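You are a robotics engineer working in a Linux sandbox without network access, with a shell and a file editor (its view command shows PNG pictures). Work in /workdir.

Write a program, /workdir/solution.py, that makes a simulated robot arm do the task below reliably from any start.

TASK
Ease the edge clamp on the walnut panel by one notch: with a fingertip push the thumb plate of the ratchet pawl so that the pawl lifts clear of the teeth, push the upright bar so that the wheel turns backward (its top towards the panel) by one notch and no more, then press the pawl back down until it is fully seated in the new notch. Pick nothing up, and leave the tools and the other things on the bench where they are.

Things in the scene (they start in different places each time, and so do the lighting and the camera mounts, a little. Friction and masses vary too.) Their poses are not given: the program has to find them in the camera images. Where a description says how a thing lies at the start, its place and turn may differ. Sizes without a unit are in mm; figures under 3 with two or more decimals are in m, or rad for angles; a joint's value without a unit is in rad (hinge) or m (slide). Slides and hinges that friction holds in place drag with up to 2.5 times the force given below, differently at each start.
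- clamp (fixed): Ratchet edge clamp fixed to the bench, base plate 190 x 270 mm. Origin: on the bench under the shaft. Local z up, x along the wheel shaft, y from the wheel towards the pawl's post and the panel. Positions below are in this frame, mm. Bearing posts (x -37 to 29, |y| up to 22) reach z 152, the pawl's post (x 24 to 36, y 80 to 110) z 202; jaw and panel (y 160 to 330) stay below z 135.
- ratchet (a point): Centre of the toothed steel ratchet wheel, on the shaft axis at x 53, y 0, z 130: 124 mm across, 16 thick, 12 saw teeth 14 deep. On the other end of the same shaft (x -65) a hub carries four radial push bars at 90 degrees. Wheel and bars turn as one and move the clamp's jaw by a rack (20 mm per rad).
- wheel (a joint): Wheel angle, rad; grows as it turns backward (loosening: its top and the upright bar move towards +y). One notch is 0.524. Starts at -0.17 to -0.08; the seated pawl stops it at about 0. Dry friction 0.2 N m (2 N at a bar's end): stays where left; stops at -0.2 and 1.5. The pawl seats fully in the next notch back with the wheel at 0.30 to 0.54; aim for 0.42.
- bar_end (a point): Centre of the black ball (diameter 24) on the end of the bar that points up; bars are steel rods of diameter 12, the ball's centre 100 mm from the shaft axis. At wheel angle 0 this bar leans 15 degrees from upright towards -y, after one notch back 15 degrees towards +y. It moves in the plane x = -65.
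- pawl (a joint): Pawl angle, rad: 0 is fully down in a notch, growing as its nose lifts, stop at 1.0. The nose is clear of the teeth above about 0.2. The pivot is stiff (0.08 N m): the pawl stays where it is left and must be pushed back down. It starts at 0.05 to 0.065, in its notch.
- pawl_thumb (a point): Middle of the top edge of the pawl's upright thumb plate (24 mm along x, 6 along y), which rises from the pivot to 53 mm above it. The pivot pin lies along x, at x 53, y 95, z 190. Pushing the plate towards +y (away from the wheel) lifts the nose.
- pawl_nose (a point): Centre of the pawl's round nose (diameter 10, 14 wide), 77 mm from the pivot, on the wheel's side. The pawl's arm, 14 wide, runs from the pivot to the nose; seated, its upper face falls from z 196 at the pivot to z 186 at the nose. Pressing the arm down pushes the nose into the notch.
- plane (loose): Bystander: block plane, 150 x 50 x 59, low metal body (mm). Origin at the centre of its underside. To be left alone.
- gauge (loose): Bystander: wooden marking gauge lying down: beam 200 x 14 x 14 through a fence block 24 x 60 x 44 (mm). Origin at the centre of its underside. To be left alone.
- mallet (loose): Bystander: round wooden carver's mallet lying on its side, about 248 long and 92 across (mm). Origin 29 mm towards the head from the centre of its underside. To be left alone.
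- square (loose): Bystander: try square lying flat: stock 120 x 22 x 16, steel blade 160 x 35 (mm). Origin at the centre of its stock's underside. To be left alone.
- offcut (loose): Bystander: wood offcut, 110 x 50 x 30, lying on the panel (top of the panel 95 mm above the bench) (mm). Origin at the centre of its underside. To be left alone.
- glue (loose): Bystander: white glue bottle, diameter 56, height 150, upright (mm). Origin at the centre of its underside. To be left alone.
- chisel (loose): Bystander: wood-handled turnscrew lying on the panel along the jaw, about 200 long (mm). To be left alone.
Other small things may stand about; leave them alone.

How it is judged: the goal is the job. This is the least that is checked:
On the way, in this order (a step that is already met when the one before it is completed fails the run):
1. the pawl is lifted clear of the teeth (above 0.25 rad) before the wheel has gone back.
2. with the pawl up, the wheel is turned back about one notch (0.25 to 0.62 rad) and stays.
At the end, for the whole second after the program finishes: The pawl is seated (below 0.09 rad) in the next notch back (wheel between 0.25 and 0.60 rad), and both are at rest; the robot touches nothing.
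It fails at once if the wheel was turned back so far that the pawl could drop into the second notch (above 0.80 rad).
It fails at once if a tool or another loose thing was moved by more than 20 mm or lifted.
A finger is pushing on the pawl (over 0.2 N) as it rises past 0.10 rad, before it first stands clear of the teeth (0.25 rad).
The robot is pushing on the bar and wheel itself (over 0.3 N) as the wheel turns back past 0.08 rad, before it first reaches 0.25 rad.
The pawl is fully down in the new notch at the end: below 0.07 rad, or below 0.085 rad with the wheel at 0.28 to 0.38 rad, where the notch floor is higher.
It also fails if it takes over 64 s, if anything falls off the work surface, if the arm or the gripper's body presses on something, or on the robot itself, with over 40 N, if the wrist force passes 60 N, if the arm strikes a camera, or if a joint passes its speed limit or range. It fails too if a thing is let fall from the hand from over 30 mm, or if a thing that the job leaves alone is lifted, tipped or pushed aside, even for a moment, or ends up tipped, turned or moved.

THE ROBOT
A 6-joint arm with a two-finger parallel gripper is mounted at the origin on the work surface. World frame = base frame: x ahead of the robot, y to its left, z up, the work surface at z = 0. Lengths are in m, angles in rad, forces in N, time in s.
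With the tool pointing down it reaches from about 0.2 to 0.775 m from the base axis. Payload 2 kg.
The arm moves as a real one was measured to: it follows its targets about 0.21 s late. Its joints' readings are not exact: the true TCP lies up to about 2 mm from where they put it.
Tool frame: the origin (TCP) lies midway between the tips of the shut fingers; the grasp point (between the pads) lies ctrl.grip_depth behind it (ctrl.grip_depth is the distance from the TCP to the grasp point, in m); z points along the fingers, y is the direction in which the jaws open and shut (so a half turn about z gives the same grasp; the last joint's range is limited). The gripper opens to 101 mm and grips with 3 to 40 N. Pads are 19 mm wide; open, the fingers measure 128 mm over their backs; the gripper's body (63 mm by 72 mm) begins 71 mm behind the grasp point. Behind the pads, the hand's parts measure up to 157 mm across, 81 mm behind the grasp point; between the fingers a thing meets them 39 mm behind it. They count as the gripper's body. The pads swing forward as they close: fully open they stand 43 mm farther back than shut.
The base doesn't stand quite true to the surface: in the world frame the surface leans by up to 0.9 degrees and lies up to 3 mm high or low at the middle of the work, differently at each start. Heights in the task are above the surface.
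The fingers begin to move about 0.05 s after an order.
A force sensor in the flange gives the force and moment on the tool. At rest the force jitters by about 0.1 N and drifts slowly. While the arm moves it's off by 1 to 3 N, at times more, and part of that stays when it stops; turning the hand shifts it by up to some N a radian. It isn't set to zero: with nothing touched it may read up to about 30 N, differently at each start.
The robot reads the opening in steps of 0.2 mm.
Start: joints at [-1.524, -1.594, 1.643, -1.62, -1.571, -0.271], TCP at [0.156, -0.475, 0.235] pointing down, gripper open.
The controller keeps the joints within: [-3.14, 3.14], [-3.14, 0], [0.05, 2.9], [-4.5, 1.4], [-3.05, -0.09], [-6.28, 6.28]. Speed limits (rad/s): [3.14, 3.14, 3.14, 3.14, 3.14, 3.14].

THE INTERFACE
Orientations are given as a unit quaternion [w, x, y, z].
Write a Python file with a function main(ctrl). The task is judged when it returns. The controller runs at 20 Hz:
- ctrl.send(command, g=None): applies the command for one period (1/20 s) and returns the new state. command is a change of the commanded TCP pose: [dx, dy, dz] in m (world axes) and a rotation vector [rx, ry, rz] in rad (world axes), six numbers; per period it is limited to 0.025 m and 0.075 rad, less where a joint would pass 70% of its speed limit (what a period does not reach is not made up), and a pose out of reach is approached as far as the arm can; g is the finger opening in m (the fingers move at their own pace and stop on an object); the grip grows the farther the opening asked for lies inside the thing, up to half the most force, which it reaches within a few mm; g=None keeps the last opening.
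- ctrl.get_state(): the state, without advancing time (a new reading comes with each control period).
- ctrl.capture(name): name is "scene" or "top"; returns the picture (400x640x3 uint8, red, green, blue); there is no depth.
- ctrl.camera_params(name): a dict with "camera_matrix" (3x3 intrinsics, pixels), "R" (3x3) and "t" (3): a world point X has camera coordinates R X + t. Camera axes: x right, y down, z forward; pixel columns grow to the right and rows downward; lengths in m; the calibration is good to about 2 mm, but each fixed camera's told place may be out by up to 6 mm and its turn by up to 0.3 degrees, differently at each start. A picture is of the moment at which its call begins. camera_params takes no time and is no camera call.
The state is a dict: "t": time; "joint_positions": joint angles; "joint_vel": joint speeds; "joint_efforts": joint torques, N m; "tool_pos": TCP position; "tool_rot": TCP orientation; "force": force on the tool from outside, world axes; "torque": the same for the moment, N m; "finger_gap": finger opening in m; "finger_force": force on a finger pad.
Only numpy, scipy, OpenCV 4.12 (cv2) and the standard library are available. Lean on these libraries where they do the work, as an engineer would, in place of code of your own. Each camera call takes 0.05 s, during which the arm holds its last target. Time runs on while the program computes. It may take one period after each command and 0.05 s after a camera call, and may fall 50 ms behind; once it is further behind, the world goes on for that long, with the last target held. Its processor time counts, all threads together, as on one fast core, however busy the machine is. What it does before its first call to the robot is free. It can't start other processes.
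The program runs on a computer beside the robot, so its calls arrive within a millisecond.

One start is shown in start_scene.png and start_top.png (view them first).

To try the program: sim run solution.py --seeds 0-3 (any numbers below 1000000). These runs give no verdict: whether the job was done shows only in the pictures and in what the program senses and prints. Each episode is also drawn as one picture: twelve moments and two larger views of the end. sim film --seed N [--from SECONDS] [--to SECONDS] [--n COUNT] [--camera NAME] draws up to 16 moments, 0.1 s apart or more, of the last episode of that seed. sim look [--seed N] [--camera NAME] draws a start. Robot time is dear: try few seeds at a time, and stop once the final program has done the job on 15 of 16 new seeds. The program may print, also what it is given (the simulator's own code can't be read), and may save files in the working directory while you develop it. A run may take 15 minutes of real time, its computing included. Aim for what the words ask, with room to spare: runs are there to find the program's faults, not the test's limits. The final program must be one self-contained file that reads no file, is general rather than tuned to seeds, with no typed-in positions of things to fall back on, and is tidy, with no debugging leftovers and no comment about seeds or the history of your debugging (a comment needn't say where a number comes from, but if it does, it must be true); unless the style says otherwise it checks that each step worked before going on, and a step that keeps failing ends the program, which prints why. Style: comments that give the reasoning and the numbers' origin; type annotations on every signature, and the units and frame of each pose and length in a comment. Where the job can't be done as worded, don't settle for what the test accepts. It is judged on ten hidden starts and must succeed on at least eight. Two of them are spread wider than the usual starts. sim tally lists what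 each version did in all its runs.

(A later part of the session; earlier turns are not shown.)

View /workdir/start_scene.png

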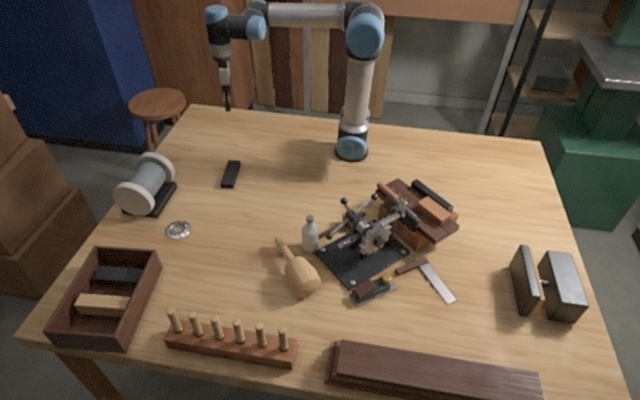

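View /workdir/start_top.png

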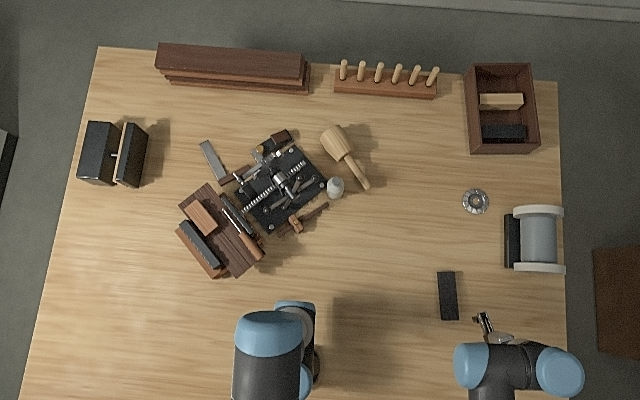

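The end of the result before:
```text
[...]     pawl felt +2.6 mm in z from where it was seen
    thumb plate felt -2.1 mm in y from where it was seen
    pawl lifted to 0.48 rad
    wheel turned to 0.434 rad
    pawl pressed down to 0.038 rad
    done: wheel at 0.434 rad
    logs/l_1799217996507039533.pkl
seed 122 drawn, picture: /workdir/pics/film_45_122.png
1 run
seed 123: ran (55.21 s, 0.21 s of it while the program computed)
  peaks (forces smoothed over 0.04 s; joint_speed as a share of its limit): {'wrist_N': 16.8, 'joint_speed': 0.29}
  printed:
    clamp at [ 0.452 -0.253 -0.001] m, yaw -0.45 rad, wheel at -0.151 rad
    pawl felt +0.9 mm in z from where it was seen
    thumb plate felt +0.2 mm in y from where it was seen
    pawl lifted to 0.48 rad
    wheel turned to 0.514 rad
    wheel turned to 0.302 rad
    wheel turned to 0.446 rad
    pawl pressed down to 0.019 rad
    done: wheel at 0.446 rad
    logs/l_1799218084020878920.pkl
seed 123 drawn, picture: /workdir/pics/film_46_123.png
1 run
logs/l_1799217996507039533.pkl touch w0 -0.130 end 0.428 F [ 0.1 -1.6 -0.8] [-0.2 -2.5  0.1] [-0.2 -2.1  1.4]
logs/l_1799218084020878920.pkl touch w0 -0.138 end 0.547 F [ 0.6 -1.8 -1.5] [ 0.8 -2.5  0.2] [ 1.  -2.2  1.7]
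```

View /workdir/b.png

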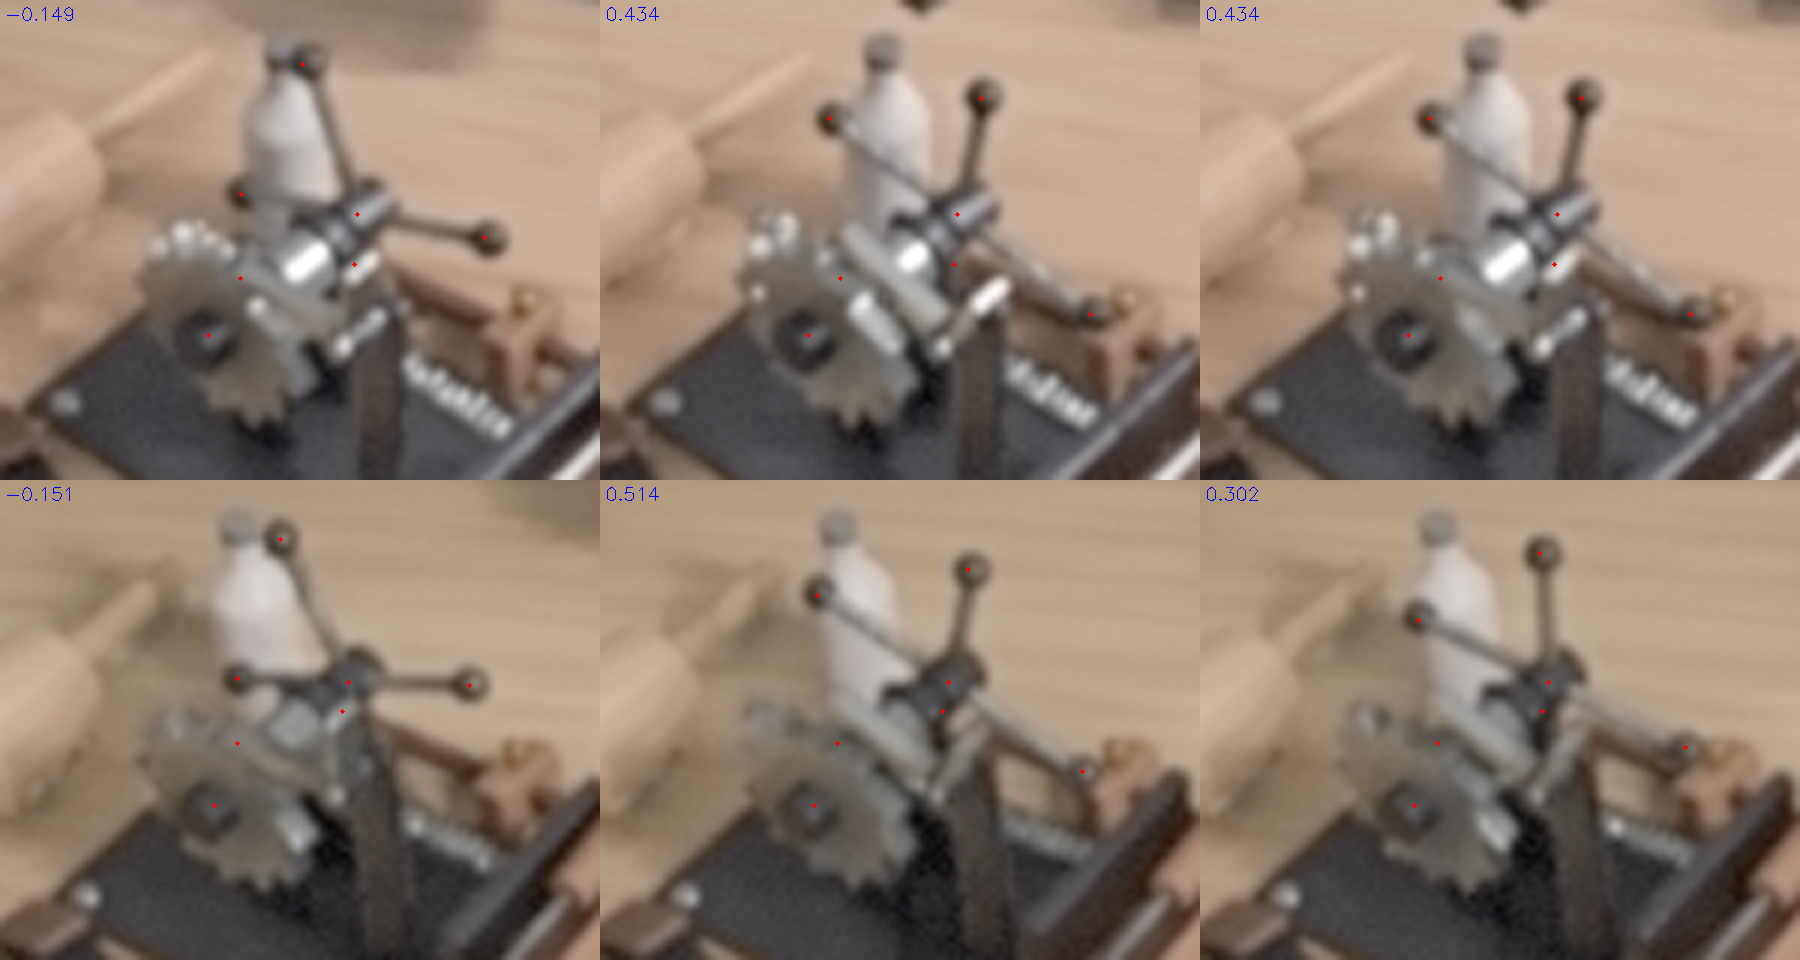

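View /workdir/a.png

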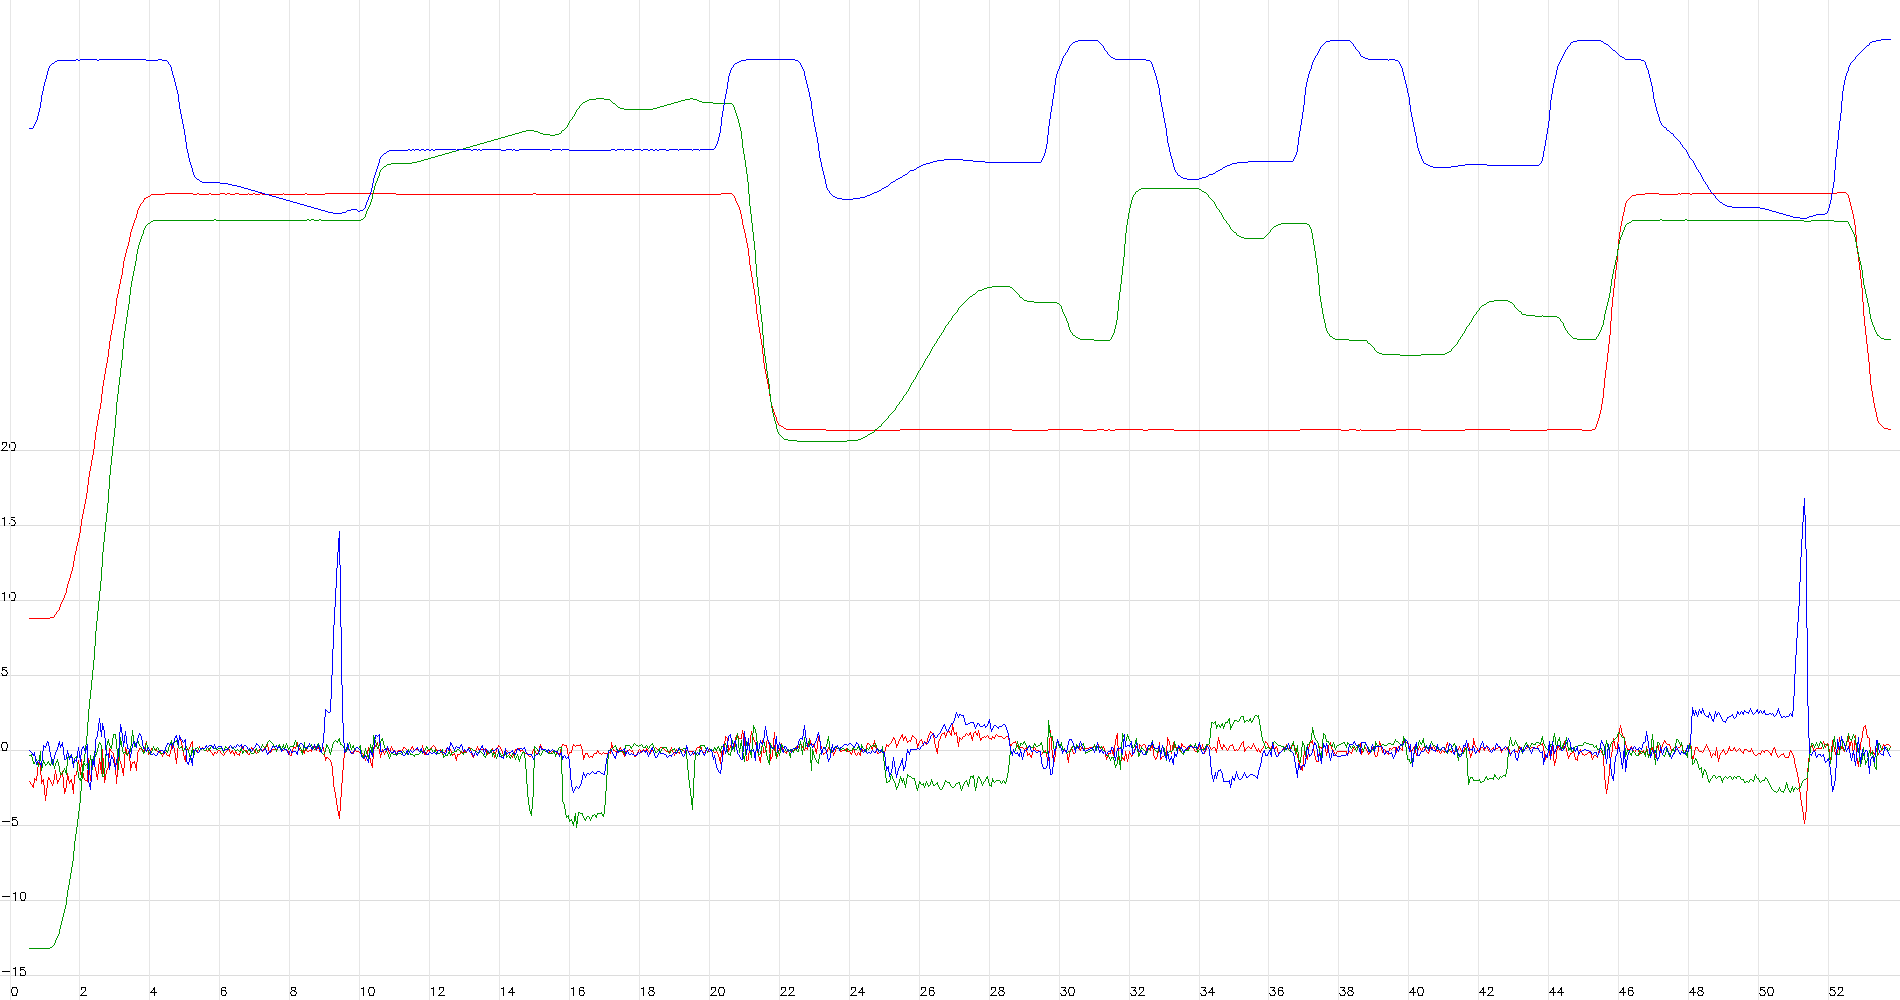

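```bash
cd /workdir; sed -n '225,$p' solution.py; awk 'length>102{print FILENAME": "FNR}' solution.py; sim run solution.py --seeds 1000-1007
```

```text
    return Sighting(Frame(p[:3], p[3]), p[4], p[7:9])


def locate_clamp(ctrl: Any) -> Sighting:
    """Find the clamp while the arm still stands aside."""
    for _ in range(ATTEMPTS):
        sighting = fit_clamp(View(ctrl, "scene"), View(ctrl, "top"))
        if sighting is not None:
            return sighting
    raise StepFailed("the clamp's bolts and balls were not found in the pictures")


def see_wheel(ctrl: Any, sighting: Sighting) -> float:
    """Wheel angle (rad) that puts the balls on the darkest discs of the scene picture."""
    angles = np.arange(-0.25, 0.9, 0.004)   # less than the bars' quarter turn, so unambiguous
    # The ball at +y is left out: once the wheel has turned, the thumb plate may hide it.
    balls = sighting.frame.to_world(ball_centres(angles)[:, [0, 2]])
    for _ in range(ATTEMPTS):
        scene = View(ctrl, "scene")
        response = sample(scene.ball_map(), scene.project(balls) + sighting.scene_shift).mean(axis=1)
        if response.max() > 0.12:
            return float(angles[response.argmax()])
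    raise StepFailed("the bars were not found in the scene picture")


# ------------------------------------------------------------------ moving


class Finger:
    """The shut gripper, pointing down. All places are of the TCP, in m, clamp frame."""

    def __init__(self, ctrl: Any, frame: Frame) -> None:
        self.ctrl = ctrl
        self.frame = frame
        self.state = ctrl.get_state()
        self.target = self.state["tool_pos"].copy()   # commanded TCP (m, world)

    @property
    def place(self) -> np.ndarray:
        """Measured TCP (m, clamp)."""
        return self.frame.to_clamp(self.state["tool_pos"])

    @property
    def commanded(self) -> np.ndarray:
        """Commanded TCP (m, clamp)."""
        return self.frame.to_clamp(self.target)

    @property
    def force(self) -> np.ndarray:
        """Force on the tool (N, clamp axes), the sensor's offset included."""
        return self.state["force"] @ self.frame.rotation

    def step(self, shift: ArrayLike = (0, 0, 0), turn: ArrayLike = (0, 0, 0)) -> None:
        """One period: shift the target (m, clamp axes) and turn it (rad, world axes)."""
        shift = self.frame.rotation @ shift
        self.target += shift
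        self.state = self.ctrl.send(np.r_[shift, turn], g=0.0)

    def settle(self) -> None:
        """Wait out the arm's lag of 0.21 s, which leaves about 1% of it after 0.5 s."""
        for _ in range(10):
            self.step()

    def glide(self, path: ArrayLike, speed: float, turn: ArrayLike = (0, 0, 0)) -> None:
        """Pass through one or more points (m, clamp) at a mean speed (m/s), starting and ending
        gently and turning by turn (rad, world axes). Stops and fails if something is in the way."""
        points, turn = np.vstack([self.commanded, path]), np.asarray(turn)
        run = np.r_[0, np.cumsum(np.linalg.norm(np.diff(points, axis=0), axis=1))]
        # At least 0.4 s, and turning at 0.6 rad/s on average, well within the command limits.
        duration = max(run[-1] / speed, np.linalg.norm(turn) / 0.6, 0.4)
        eased = (1 - np.cos(np.linspace(0, np.pi, int(duration / PERIOD) + 2))) / 2
        places = np.column_stack([np.interp(eased * run[-1], run, axis) for axis in points.T])
        offset = self.force
        for shift, share in zip(np.diff(places, axis=0), np.diff(eased)):
            self.step(shift, share * turn)
            # Turning the hand shifts the sensor's offset, so the guard works only without it.
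            if not turn.any() and np.linalg.norm(self.force - offset) > BLOCKED_FORCE:
                self.step(self.place - self.commanded)
                raise StepFailed(f"the fingers were blocked at {np.round(self.place, 3)} m (clamp)")

    def go(self, goal: ArrayLike, speed: float = TRAVEL_SPEED, turn: ArrayLike = (0, 0, 0)) -> None:
        """Glide straight to goal (m, clamp), stop, and make sure of having got there."""
        for _ in range(ATTEMPTS):
            self.glide(goal, speed, turn)
            self.settle()
            # The arm gives about 1 mm to 10 N, so it stops a little short while it pushes.
            if np.linalg.norm(self.place - goal) < 0.0015:
                return
            # The controller drops what it cannot reach in a period, so start again from the reading.
            self.target, turn = self.state["tool_pos"].copy(), (0, 0, 0)
        raise StepFailed(f"the arm cannot reach {np.round(goal, 3)} m (clamp frame)")

    def rise(self) -> None:
        """Straight up to the travel height."""
        x, y, _ = self.commanded
        self.glide([x, y, TRAVEL_Z], TRAVEL_SPEED)

    def hop(self, goal: ArrayLike) -> None:
        """Up, across and down to goal (m, clamp)."""
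        self.rise()
        self.go([goal[0], goal[1], TRAVEL_Z])
        self.go(goal, TRAVEL_SPEED / 2)

    def arrive(self, goal: ArrayLike) -> None:
        """From the start pose to goal (m, clamp), setting the jaws' axis along the shaft."""
        now = Rotation.from_quat(self.state["tool_rot"], scalar_first=True)
        turns = [(Rotation.from_euler("xz", [np.pi, self.frame.yaw + side]) * now.inv()).as_rotvec()
                 for side in (np.pi / 2, -np.pi / 2)]
        self.rise()
        self.go(goal, turn=min(turns, key=np.linalg.norm))

    def touch(self, direction: np.ndarray, travel: float, force: float) -> np.ndarray | None:
        """Creep along direction (clamp axes) until it is resisted with force (N); back off 2 mm.

        Returns the TCP (m, clamp) at which the force was passed, or None after travel (m).
        """
        readings = []
        for _ in range(6):
            self.step()
            readings.append(-self.force @ direction)
        contact = None
        for _ in range(int(travel / (TOUCH_SPEED * PERIOD))):
            self.step(direction * TOUCH_SPEED * PERIOD)
            readings.append(-self.force @ direction)
            # The sensor drifts, so zero is what it read shortly before; a contact builds up faster.
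            load = readings[-1] - np.median(readings[-18:-4])
            if load < force:
                contact = None
            elif contact is None and load < 2 * force:
                contact = self.place   # may be noise: it takes a second reading to count
            else:
                contact = self.place if contact is None else contact
                # In one step, as the target runs 1 mm ahead of the arm and would go on loading it.
                self.step(contact - 0.002 * direction - self.commanded)
                self.settle()
                return contact
        return None


# ------------------------------------------------------------------ the job


def press_z(pawl: float) -> float:
    """TCP z (m, clamp) at which the fingertip meets the pawl's arm at a small pawl angle (rad)."""
    return ARM_TOP_AT_PIVOT + PRESS_LEVER * (pawl - ARM_SLOPE)


def thumb_y(pawl: float | np.ndarray) -> float | np.ndarray:
    """TCP y (m, clamp) at which the fingertip meets the thumb plate at a pawl angle (rad)."""
    return PIVOT_Y + THUMB_LEVER * np.tan(pawl) - THUMB_HALF_THICKNESS / np.cos(pawl) - FINGER_HALF


def feel_seat(finger: Finger, rest: float) -> None:
    """Press the pawl onto the old notch's floor (at angle rest, rad); correct the frame's z."""
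    finger.go([PAWL_X, PRESS_Y, press_z(rest) + SEARCH], TRAVEL_SPEED / 2)
    contact = finger.touch(-Z, 2 * SEARCH, SEAT_FORCE)
    if contact is None:
        raise StepFailed("the pawl's arm was not felt where the cameras put it")
    error = contact[2] - press_z(rest)
    finger.frame = Frame(finger.frame.to_world(error * Z), finger.frame.yaw)
    print(f"pawl felt {1000 * error:+.1f} mm in z from where it was seen")


def lift_pawl(finger: Finger, rest: float) -> None:
    """Feel for the thumb plate (at angle rest, rad), correct the frame's y, push the plate over."""
    z = PIVOT_Z + THUMB_LEVER
    finger.go([PAWL_X, thumb_y(rest) - SEARCH, z], TRAVEL_SPEED / 2)
    contact = finger.touch(Y, 2 * SEARCH, TOUCH_FORCE)
    if contact is None:
        raise StepFailed("the thumb plate was not felt where the cameras put it")
    error = contact[1] - thumb_y(rest)
    # The height was felt on the sloping arm, at a y that was out by the same error.
    finger.frame = Frame(finger.frame.to_world(error * (Y + (ARM_SLOPE - rest) * Z)), finger.frame.yaw)
    print(f"thumb plate felt {1000 * error:+.1f} mm in y from where it was seen")

    for _ in range(ATTEMPTS):
        finger.go([PAWL_X, thumb_y(PAWL_GOAL), z], PUSH_SPEED)
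        # Let go and feel for the plate again: that shows where the pawl stays by itself.
        finger.go([PAWL_X, thumb_y(PAWL_CLEAR), z], PUSH_SPEED)
        contact = finger.touch(Y, thumb_y(PAWL_GOAL) - thumb_y(PAWL_CLEAR) + 0.004, TOUCH_FORCE)
        if contact is not None:
            angles = np.linspace(0, 1, 101)
            pawl = np.interp(contact[1], thumb_y(angles), angles)
            if pawl > (PAWL_CLEAR + PAWL_GOAL) / 2:
                print(f"pawl lifted to {pawl:.2f} rad")
                return
    raise StepFailed("the pawl was not felt standing clear of the teeth")


def bar_path(start: float, end: float, side: float) -> np.ndarray:
    """TCP places (m, clamp) that push the ball towards side * y between two wheel angles (rad).

    The fingers follow the ball's arc and let it roll on them. Sliding, the rubber's friction
    would work against the leaning bar and could lock it.
    """
    angles = np.linspace(start, end, 20)
    path = ball_centres(angles)[:, 0] - side * (BALL_RADIUS + FINGER_HALF) * Y
    path[:, 2] += side * BALL_RADIUS * (angles - angles.mean()) - BALL_UP_PAD
    return path


def check_wheel(finger: Finger, sighting: Sighting) -> float:
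    """Take the hand out of the scene camera's way and read the wheel angle (rad)."""
    finger.rise()
    finger.go(LOOKOUT)
    return see_wheel(finger.ctrl, sighting)


def turn_wheel(finger: Finger, sighting: Sighting) -> None:
    """Push the upright bar's ball until the camera shows the wheel in the next notch."""
    wheel, aim = sighting.wheel, WHEEL_GOAL
    for _ in range(ATTEMPTS):
        # An overshoot is pushed back from the other side. The run-up of 0.1 rad is 10 mm.
        side = np.sign(WHEEL_GOAL - wheel)
        path = bar_path(wheel - side * 0.1, aim, side)
        finger.hop(path[0])
        finger.glide(path, PUSH_SPEED)
        finger.settle()
        # Off the ball before rising, so that the pads do not drag it along.
        finger.go(path[-1] - side * 0.008 * Y)
        wheel = check_wheel(finger, sighting)
        print(f"wheel turned to {wheel:.3f} rad")
        if abs(wheel - WHEEL_GOAL) < WHEEL_TOLERANCE:
            return
        # Make up the miss, but by no more than keeps even a wrong reading inside the notch.
        aim = WHEEL_GOAL + np.clip(aim - wheel, -0.08, 0.08)
    raise StepFailed(f"the wheel stands at {wheel:.2f} rad, not at {WHEEL_GOAL}")


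def seat_pawl(finger: Finger) -> None:
    """Press the pawl's arm down until it stops hard, and make sure that is the notch's floor."""
    finger.go([PAWL_X, PRESS_Y, TRAVEL_Z])
    finger.glide([PAWL_X, PRESS_Y, 0.235], TRAVEL_SPEED / 2)   # the lifted nose reaches z 0.224
    for _ in range(ATTEMPTS):
        # Briskly to just above the floor, then creeping.
        finger.go([PAWL_X, PRESS_Y, press_z(PAWL_SEATED) + 0.003], PUSH_SPEED)
        contact = finger.touch(-Z, 0.010, SEAT_FORCE)
        if contact is not None:
            pawl = (contact[2] - press_z(0.0)) / PRESS_LEVER
            print(f"pawl pressed down to {pawl:.3f} rad")
            if pawl < PAWL_SEATED:
                return
    raise StepFailed("the pawl does not come to a stop at the bottom of the notch")


def main(ctrl: Any) -> None:
    """Do the job, or stop clear of the clamp and print why it could not be done."""
    finger = None
    try:
        sighting = locate_clamp(ctrl)
        print(f"clamp at {np.round(sighting.frame.origin, 3)} m, yaw {sighting.frame.yaw:.2f} rad, "
              f"wheel at {sighting.wheel:.3f} rad")
        finger = Finger(ctrl, sighting.frame)
        finger.arrive([PAWL_X, PRESS_Y, TRAVEL_Z])
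        rest = -FLOOR_SLOPE * sighting.wheel
        feel_seat(finger, rest)
        lift_pawl(finger, rest)
        turn_wheel(finger, sighting)
        seat_pawl(finger)
        wheel = check_wheel(finger, sighting)
        if abs(wheel - WHEEL_GOAL) > WHEEL_TOLERANCE + 0.02:   # allowing for a second reading's error
            raise StepFailed(f"the wheel moved to {wheel:.2f} rad as the pawl was pressed down")
        print(f"done: wheel at {wheel:.3f} rad")
    except StepFailed as failure:
        print(f"stopped: {failure}")
        if finger is not None:
            finger.rise()
            finger.settle()
solution.py: 397
seed 1000: ran (41.87 s, 0.27 s of it while the program computed)
  peaks (forces smoothed over 0.04 s; joint_speed as a share of its limit): {'wrist_N': 18.75, 'joint_speed': 0.26}
  printed:
    clamp at [ 0.564 -0.135  0.001] m, yaw -0.57 rad, wheel at -0.084 rad
    pawl felt -1.2 mm in z from where it was seen
    thumb plate felt +2.0 mm in y from where it was seen
    pawl lifted to 0.48 rad
    wheel turned to 0.430 rad
    pawl pressed down to 0.025 rad
    done: wheel at 0.430 rad
seed 1001: ran (42.05 s, 0.25 s of it while the program computed)
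  peaks (forces smoothed over 0.04 s; joint_speed as a share of its limit): {'wrist_N': 18.43, 'joint_speed': 0.25}
  printed:
    clamp at [ 0.512 -0.037 -0.001] m, yaw -0.33 rad, wheel at -0.104 rad
    pawl felt -1.6 mm in z from where it was seen
    thumb plate felt +1.7 mm in y from where it was seen
    pawl lifted to 0.48 rad
    wheel turned to 0.414 rad
    pawl pressed down to 0.035 rad
    done: wheel at 0.414 rad
seed 1002: ran (42.18 s, 0.28 s of it while the program computed)
  peaks (forces smoothed over 0.04 s; joint_speed as a share of its limit): {'wrist_N': 17.61, 'joint_speed': 0.18}
  printed:
    clamp at [ 0.586 -0.11   0.001] m, yaw 0.21 rad, wheel at -0.137 rad
    pawl felt -0.9 mm in z from where it was seen
    thumb plate felt +0.8 mm in y from where it was seen
    pawl lifted to 0.48 rad
    wheel turned to 0.430 rad
    pawl pressed down to 0.031 rad
    done: wheel at 0.430 rad
seed 1003: ran (40.35 s, 0.25 s of it while the program computed)
  peaks (forces smoothed over 0.04 s; joint_speed as a share of its limit): {'wrist_N': 19.24, 'joint_speed': 0.18}
  printed:
    clamp at [ 0.476 -0.07   0.001] m, yaw 0.31 rad, wheel at -0.142 rad
    pawl felt -0.9 mm in z from where it was seen
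    thumb plate felt -5.4 mm in y from where it was seen
    pawl lifted to 0.47 rad
    wheel turned to 0.398 rad
    pawl pressed down to 0.038 rad
    done: wheel at 0.398 rad
seed 1004: ran (40.77 s, 0.22 s of it while the program computed)
  peaks (forces smoothed over 0.04 s; joint_speed as a share of its limit): {'wrist_N': 17.59, 'joint_speed': 0.22}
  printed:
    clamp at [ 0.533 -0.183 -0.004] m, yaw -0.13 rad, wheel at -0.112 rad
    pawl felt +1.4 mm in z from where it was seen
    thumb plate felt +0.8 mm in y from where it was seen
    pawl lifted to 0.47 rad
    wheel turned to 0.410 rad
    pawl pressed down to 0.040 rad
    done: wheel at 0.410 rad
seed 1005: ran (42.62 s, 0.42 s of it while the program computed)
  peaks (forces smoothed over 0.04 s; joint_speed as a share of its limit): {'wrist_N': 17.6, 'joint_speed': 0.19}
  printed:
    clamp at [ 0.534  0.076 -0.003] m, yaw 0.45 rad, wheel at -0.135 rad
    pawl felt +2.1 mm in z from where it was seen
    thumb plate felt +2.4 mm in y from where it was seen
    pawl lifted to 0.48 rad
    wheel turned to 0.414 rad
    pawl pressed down to 0.038 rad
    done: wheel at 0.414 rad
seed 1006: ran (39.78 s, 0.28 s of it while the program computed)
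  peaks (forces smoothed over 0.04 s; joint_speed as a share of its limit): {'wrist_N': 17.55, 'joint_speed': 0.22}
  printed:
    clamp at [ 0.522 -0.146 -0.001] m, yaw -0.17 rad, wheel at -0.120 rad
    pawl felt +1.2 mm in z from where it was seen
    thumb plate felt -5.4 mm in y from where it was seen
    pawl lifted to 0.47 rad
    wheel turned to 0.382 rad
    pawl pressed down to 0.038 rad
    done: wheel at 0.382 rad
seed 1007: ran (41.8 s, 0.2 s of it while the program computed)
  peaks (forces smoothed over 0.04 s; joint_speed as a share of its limit): {'wrist_N': 16.68, 'joint_speed': 0.25}
  printed:
    clamp at [ 0.499 -0.079 -0.002] m, yaw -0.29 rad, wheel at -0.160 rad
    pawl felt -0.1 mm in z from where it was seen
    thumb plate felt +2.1 mm in y from where it was seen
    pawl lifted to 0.48 rad
    wheel turned to 0.414 rad
    pawl pressed down to 0.039 rad
    done: wheel at 0.414 rad
seed 1000 drawn, picture: /workdir/pics/film_54_1000.png
seed 1001 drawn, picture: /workdir/pics/film_54_1001.png
seed 1002 drawn, picture: /workdir/pics/film_54_1002.png
seed 1003 drawn, picture: /workdir/pics/film_54_1003.png
seed 1004 drawn, picture: /workdir/pics/film_54_1004.png
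seed 1005 drawn, picture: /workdir/pics/film_54_1005.png
seed 1006 drawn, picture: /workdir/pics/film_54_1006.png
seed 1007 drawn, picture: /workdir/pics/film_54_1007.png
8 run
```

```bash
cd /workdir; sim run solution.py --seeds 1008-1015 | grep -v drawn; sim tally; ls pics | tail -20
```

View /workdir/pics/film_54_1005.png

```text
seed 1008: ran (42.4 s, 0.45 s of it while the program computed)
  peaks (forces smoothed over 0.04 s; joint_speed as a share of its limit): {'wrist_N': 15.28, 'joint_speed': 0.17}
  printed:
    clamp at [0.665 0.009 0.003] m, yaw 0.60 rad, wheel at -0.126 rad
    pawl felt +1.9 mm in z from where it was seen
    thumb plate felt -0.8 mm in y from where it was seen
    pawl lifted to 0.48 rad
    wheel turned to 0.402 rad
    pawl pressed down to 0.032 rad
    done: wheel at 0.402 rad
seed 1009: ran (40.88 s, 0.28 s of it while the program computed)
  peaks (forces smoothed over 0.04 s; joint_speed as a share of its limit): {'wrist_N': 18.18, 'joint_speed': 0.27}
  printed:
    clamp at [ 0.519 -0.177 -0.002] m, yaw -0.53 rad, wheel at -0.191 rad
    pawl felt +0.2 mm in z from where it was seen
    thumb plate felt -1.7 mm in y from where it was seen
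    pawl lifted to 0.48 rad
    wheel turned to 0.410 rad
    pawl pressed down to 0.043 rad
    done: wheel at 0.418 rad
seed 1010: ran (41.41 s, 0.41 s of it while the program computed)
  peaks (forces smoothed over 0.04 s; joint_speed as a share of its limit): {'wrist_N': 15.87, 'joint_speed': 0.2}
  printed:
    clamp at [0.488 0.064 0.001] m, yaw 0.63 rad, wheel at -0.152 rad
    pawl felt +1.2 mm in z from where it was seen
    thumb plate felt -3.4 mm in y from where it was seen
    pawl lifted to 0.49 rad
    wheel turned to 0.402 rad
    pawl pressed down to 0.042 rad
    done: wheel at 0.402 rad
seed 1011: ran (40.81 s, 0.36 s of it while the program computed)
  peaks (forces smoothed over 0.04 s; joint_speed as a share of its limit): {'wrist_N': 18.7, 'joint_speed': 0.24}
  printed:
    clamp at [ 0.545 -0.129 -0.001] m, yaw -0.28 rad, wheel at -0.193 rad
    pawl felt +0.9 mm in z from where it was seen
    thumb plate felt -4.0 mm in y from where it was seen
    pawl lifted to 0.47 rad
    wheel turned to 0.390 rad
    pawl pressed down to 0.041 rad
    done: wheel at 0.390 rad
seed 1012: ran (42.74 s, 0.24 s of it while the program computed)
  peaks (forces smoothed over 0.04 s; joint_speed as a share of its limit): {'wrist_N': 18.95, 'joint_speed': 0.21}
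  printed:
    clamp at [ 0.538 -0.011  0.002] m, yaw 0.03 rad, wheel at -0.126 rad
    pawl felt -1.1 mm in z from where it was seen
    thumb plate felt +2.9 mm in y from where it was seen
    pawl lifted to 0.48 rad
    wheel turned to 0.426 rad
    pawl pressed down to 0.029 rad
    done: wheel at 0.426 rad
seed 1013: ran (41.5 s, 0.3 s of it while the program computed)
  peaks (forces smoothed over 0.04 s; joint_speed as a share of its limit): {'wrist_N': 16.01, 'joint_speed': 0.2}
  printed:
    clamp at [ 0.496 -0.239 -0.001] m, yaw 0.07 rad, wheel at -0.161 rad
    pawl felt -3.3 mm in z from where it was seen
    thumb plate felt +0.1 mm in y from where it was seen
    pawl lifted to 0.49 rad
    wheel turned to 0.406 rad
    pawl pressed down to 0.039 rad
    done: wheel at 0.406 rad
seed 1014: ran (43.01 s, 0.36 s of it while the program computed)
  peaks (forces smoothed over 0.04 s; joint_speed as a share of its limit): {'wrist_N': 15.85, 'joint_speed': 0.17}
  printed:
    clamp at [ 0.652  0.008 -0.001] m, yaw 0.39 rad, wheel at -0.109 rad
    pawl felt -0.6 mm in z from where it was seen
    thumb plate felt +1.1 mm in y from where it was seen
    pawl lifted to 0.48 rad
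    wheel turned to 0.438 rad
    pawl pressed down to 0.027 rad
    done: wheel at 0.438 rad
seed 1015: ran (40.3 s, 0.25 s of it while the program computed)
  peaks (forces smoothed over 0.04 s; joint_speed as a share of its limit): {'wrist_N': 18.52, 'joint_speed': 0.21}
  printed:
    clamp at [ 0.49   0.003 -0.001] m, yaw 0.13 rad, wheel at -0.096 rad
    pawl felt +2.4 mm in z from where it was seen
    thumb plate felt -4.0 mm in y from where it was seen
    pawl lifted to 0.48 rad
    wheel turned to 0.398 rad
    pawl pressed down to 0.037 rad
    done: wheel at 0.398 rad
8 run
version 1, cap.py: 1 runs, on seeds 0; peak wrist force 0 N, highest fall 0 mm, largest shift of a thing to be left alone 0 mm
version 2, cap.py: 7 runs, on seeds 1-7; peak wrist force 0 N, highest fall 0 mm, largest shift of a thing to be left alone 0 mm
version 3, e1.py: 1 runs, on seeds 1; peak wrist force 0 N, highest fall 0 mm, largest shift of a thing to be left alone 0 mm
version 4, dev.py: 1 runs, on seeds 0; peak wrist force 15 N, highest fall 0 mm, largest shift of a thing to be left alone 0 mm
version 5, dev.py: 4 runs, on seeds 2,4-6; peak wrist force 16 N, highest fall 0 mm, largest shift of a thing to be left alone 0 mm
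version 6, cap.py: 30 runs, on seeds 100-129; peak wrist force 0 N, highest fall 0 mm, largest shift of a thing to be left alone 0 mm
version 7, st1.py: 1 runs, on seeds 122; peak wrist force 19 N, highest fall 0 mm, largest shift of a thing to be left alone 0 mm
version 8, st2.py: 1 runs, on seeds 123; peak wrist force 17 N, highest fall 0 mm, largest shift of a thing to be left alone 0 mm
version 9, solution.py as it stands: 16 runs, on seeds 1000-1015; peak wrist force 19 N, highest fall 0 mm, largest shift of a thing to be left alone 0 mm
film_45_122.png
film_46_123.png
film_54_1000.png
film_54_1001.png
film_54_1002.png
film_54_1003.png
film_54_1004.png
film_54_1005.png
film_54_1006.png
film_54_1007.png
film_62_1008.png
film_62_1009.png
film_62_1010.png
film_62_1011.png
film_62_1012.png
film_62_1013.png
film_62_1014.png
film_62_1015.png
film_9_1.png
look_1.png
```

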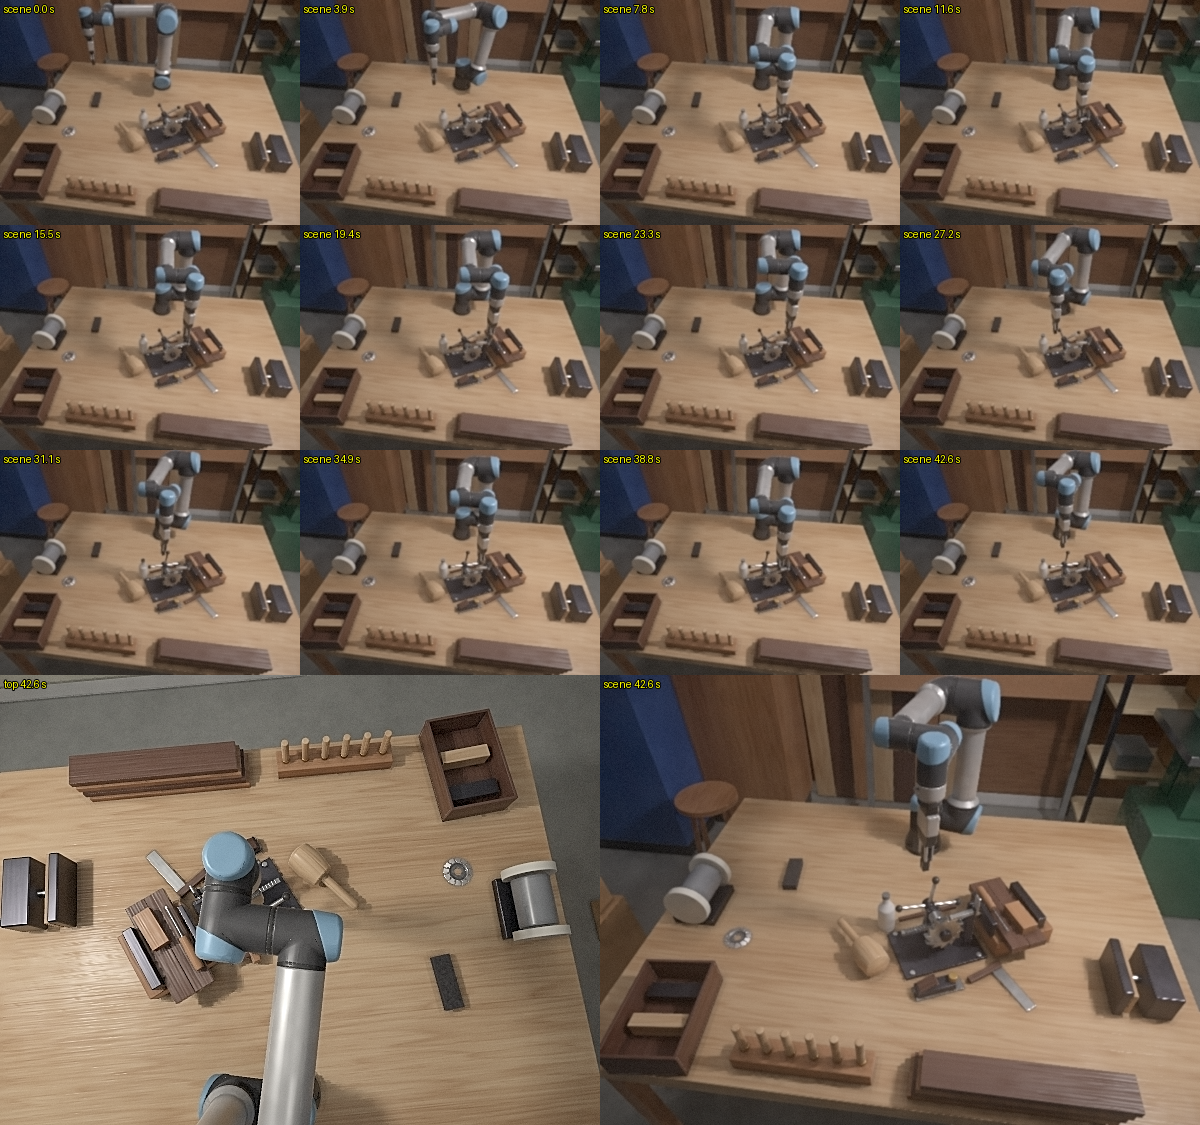

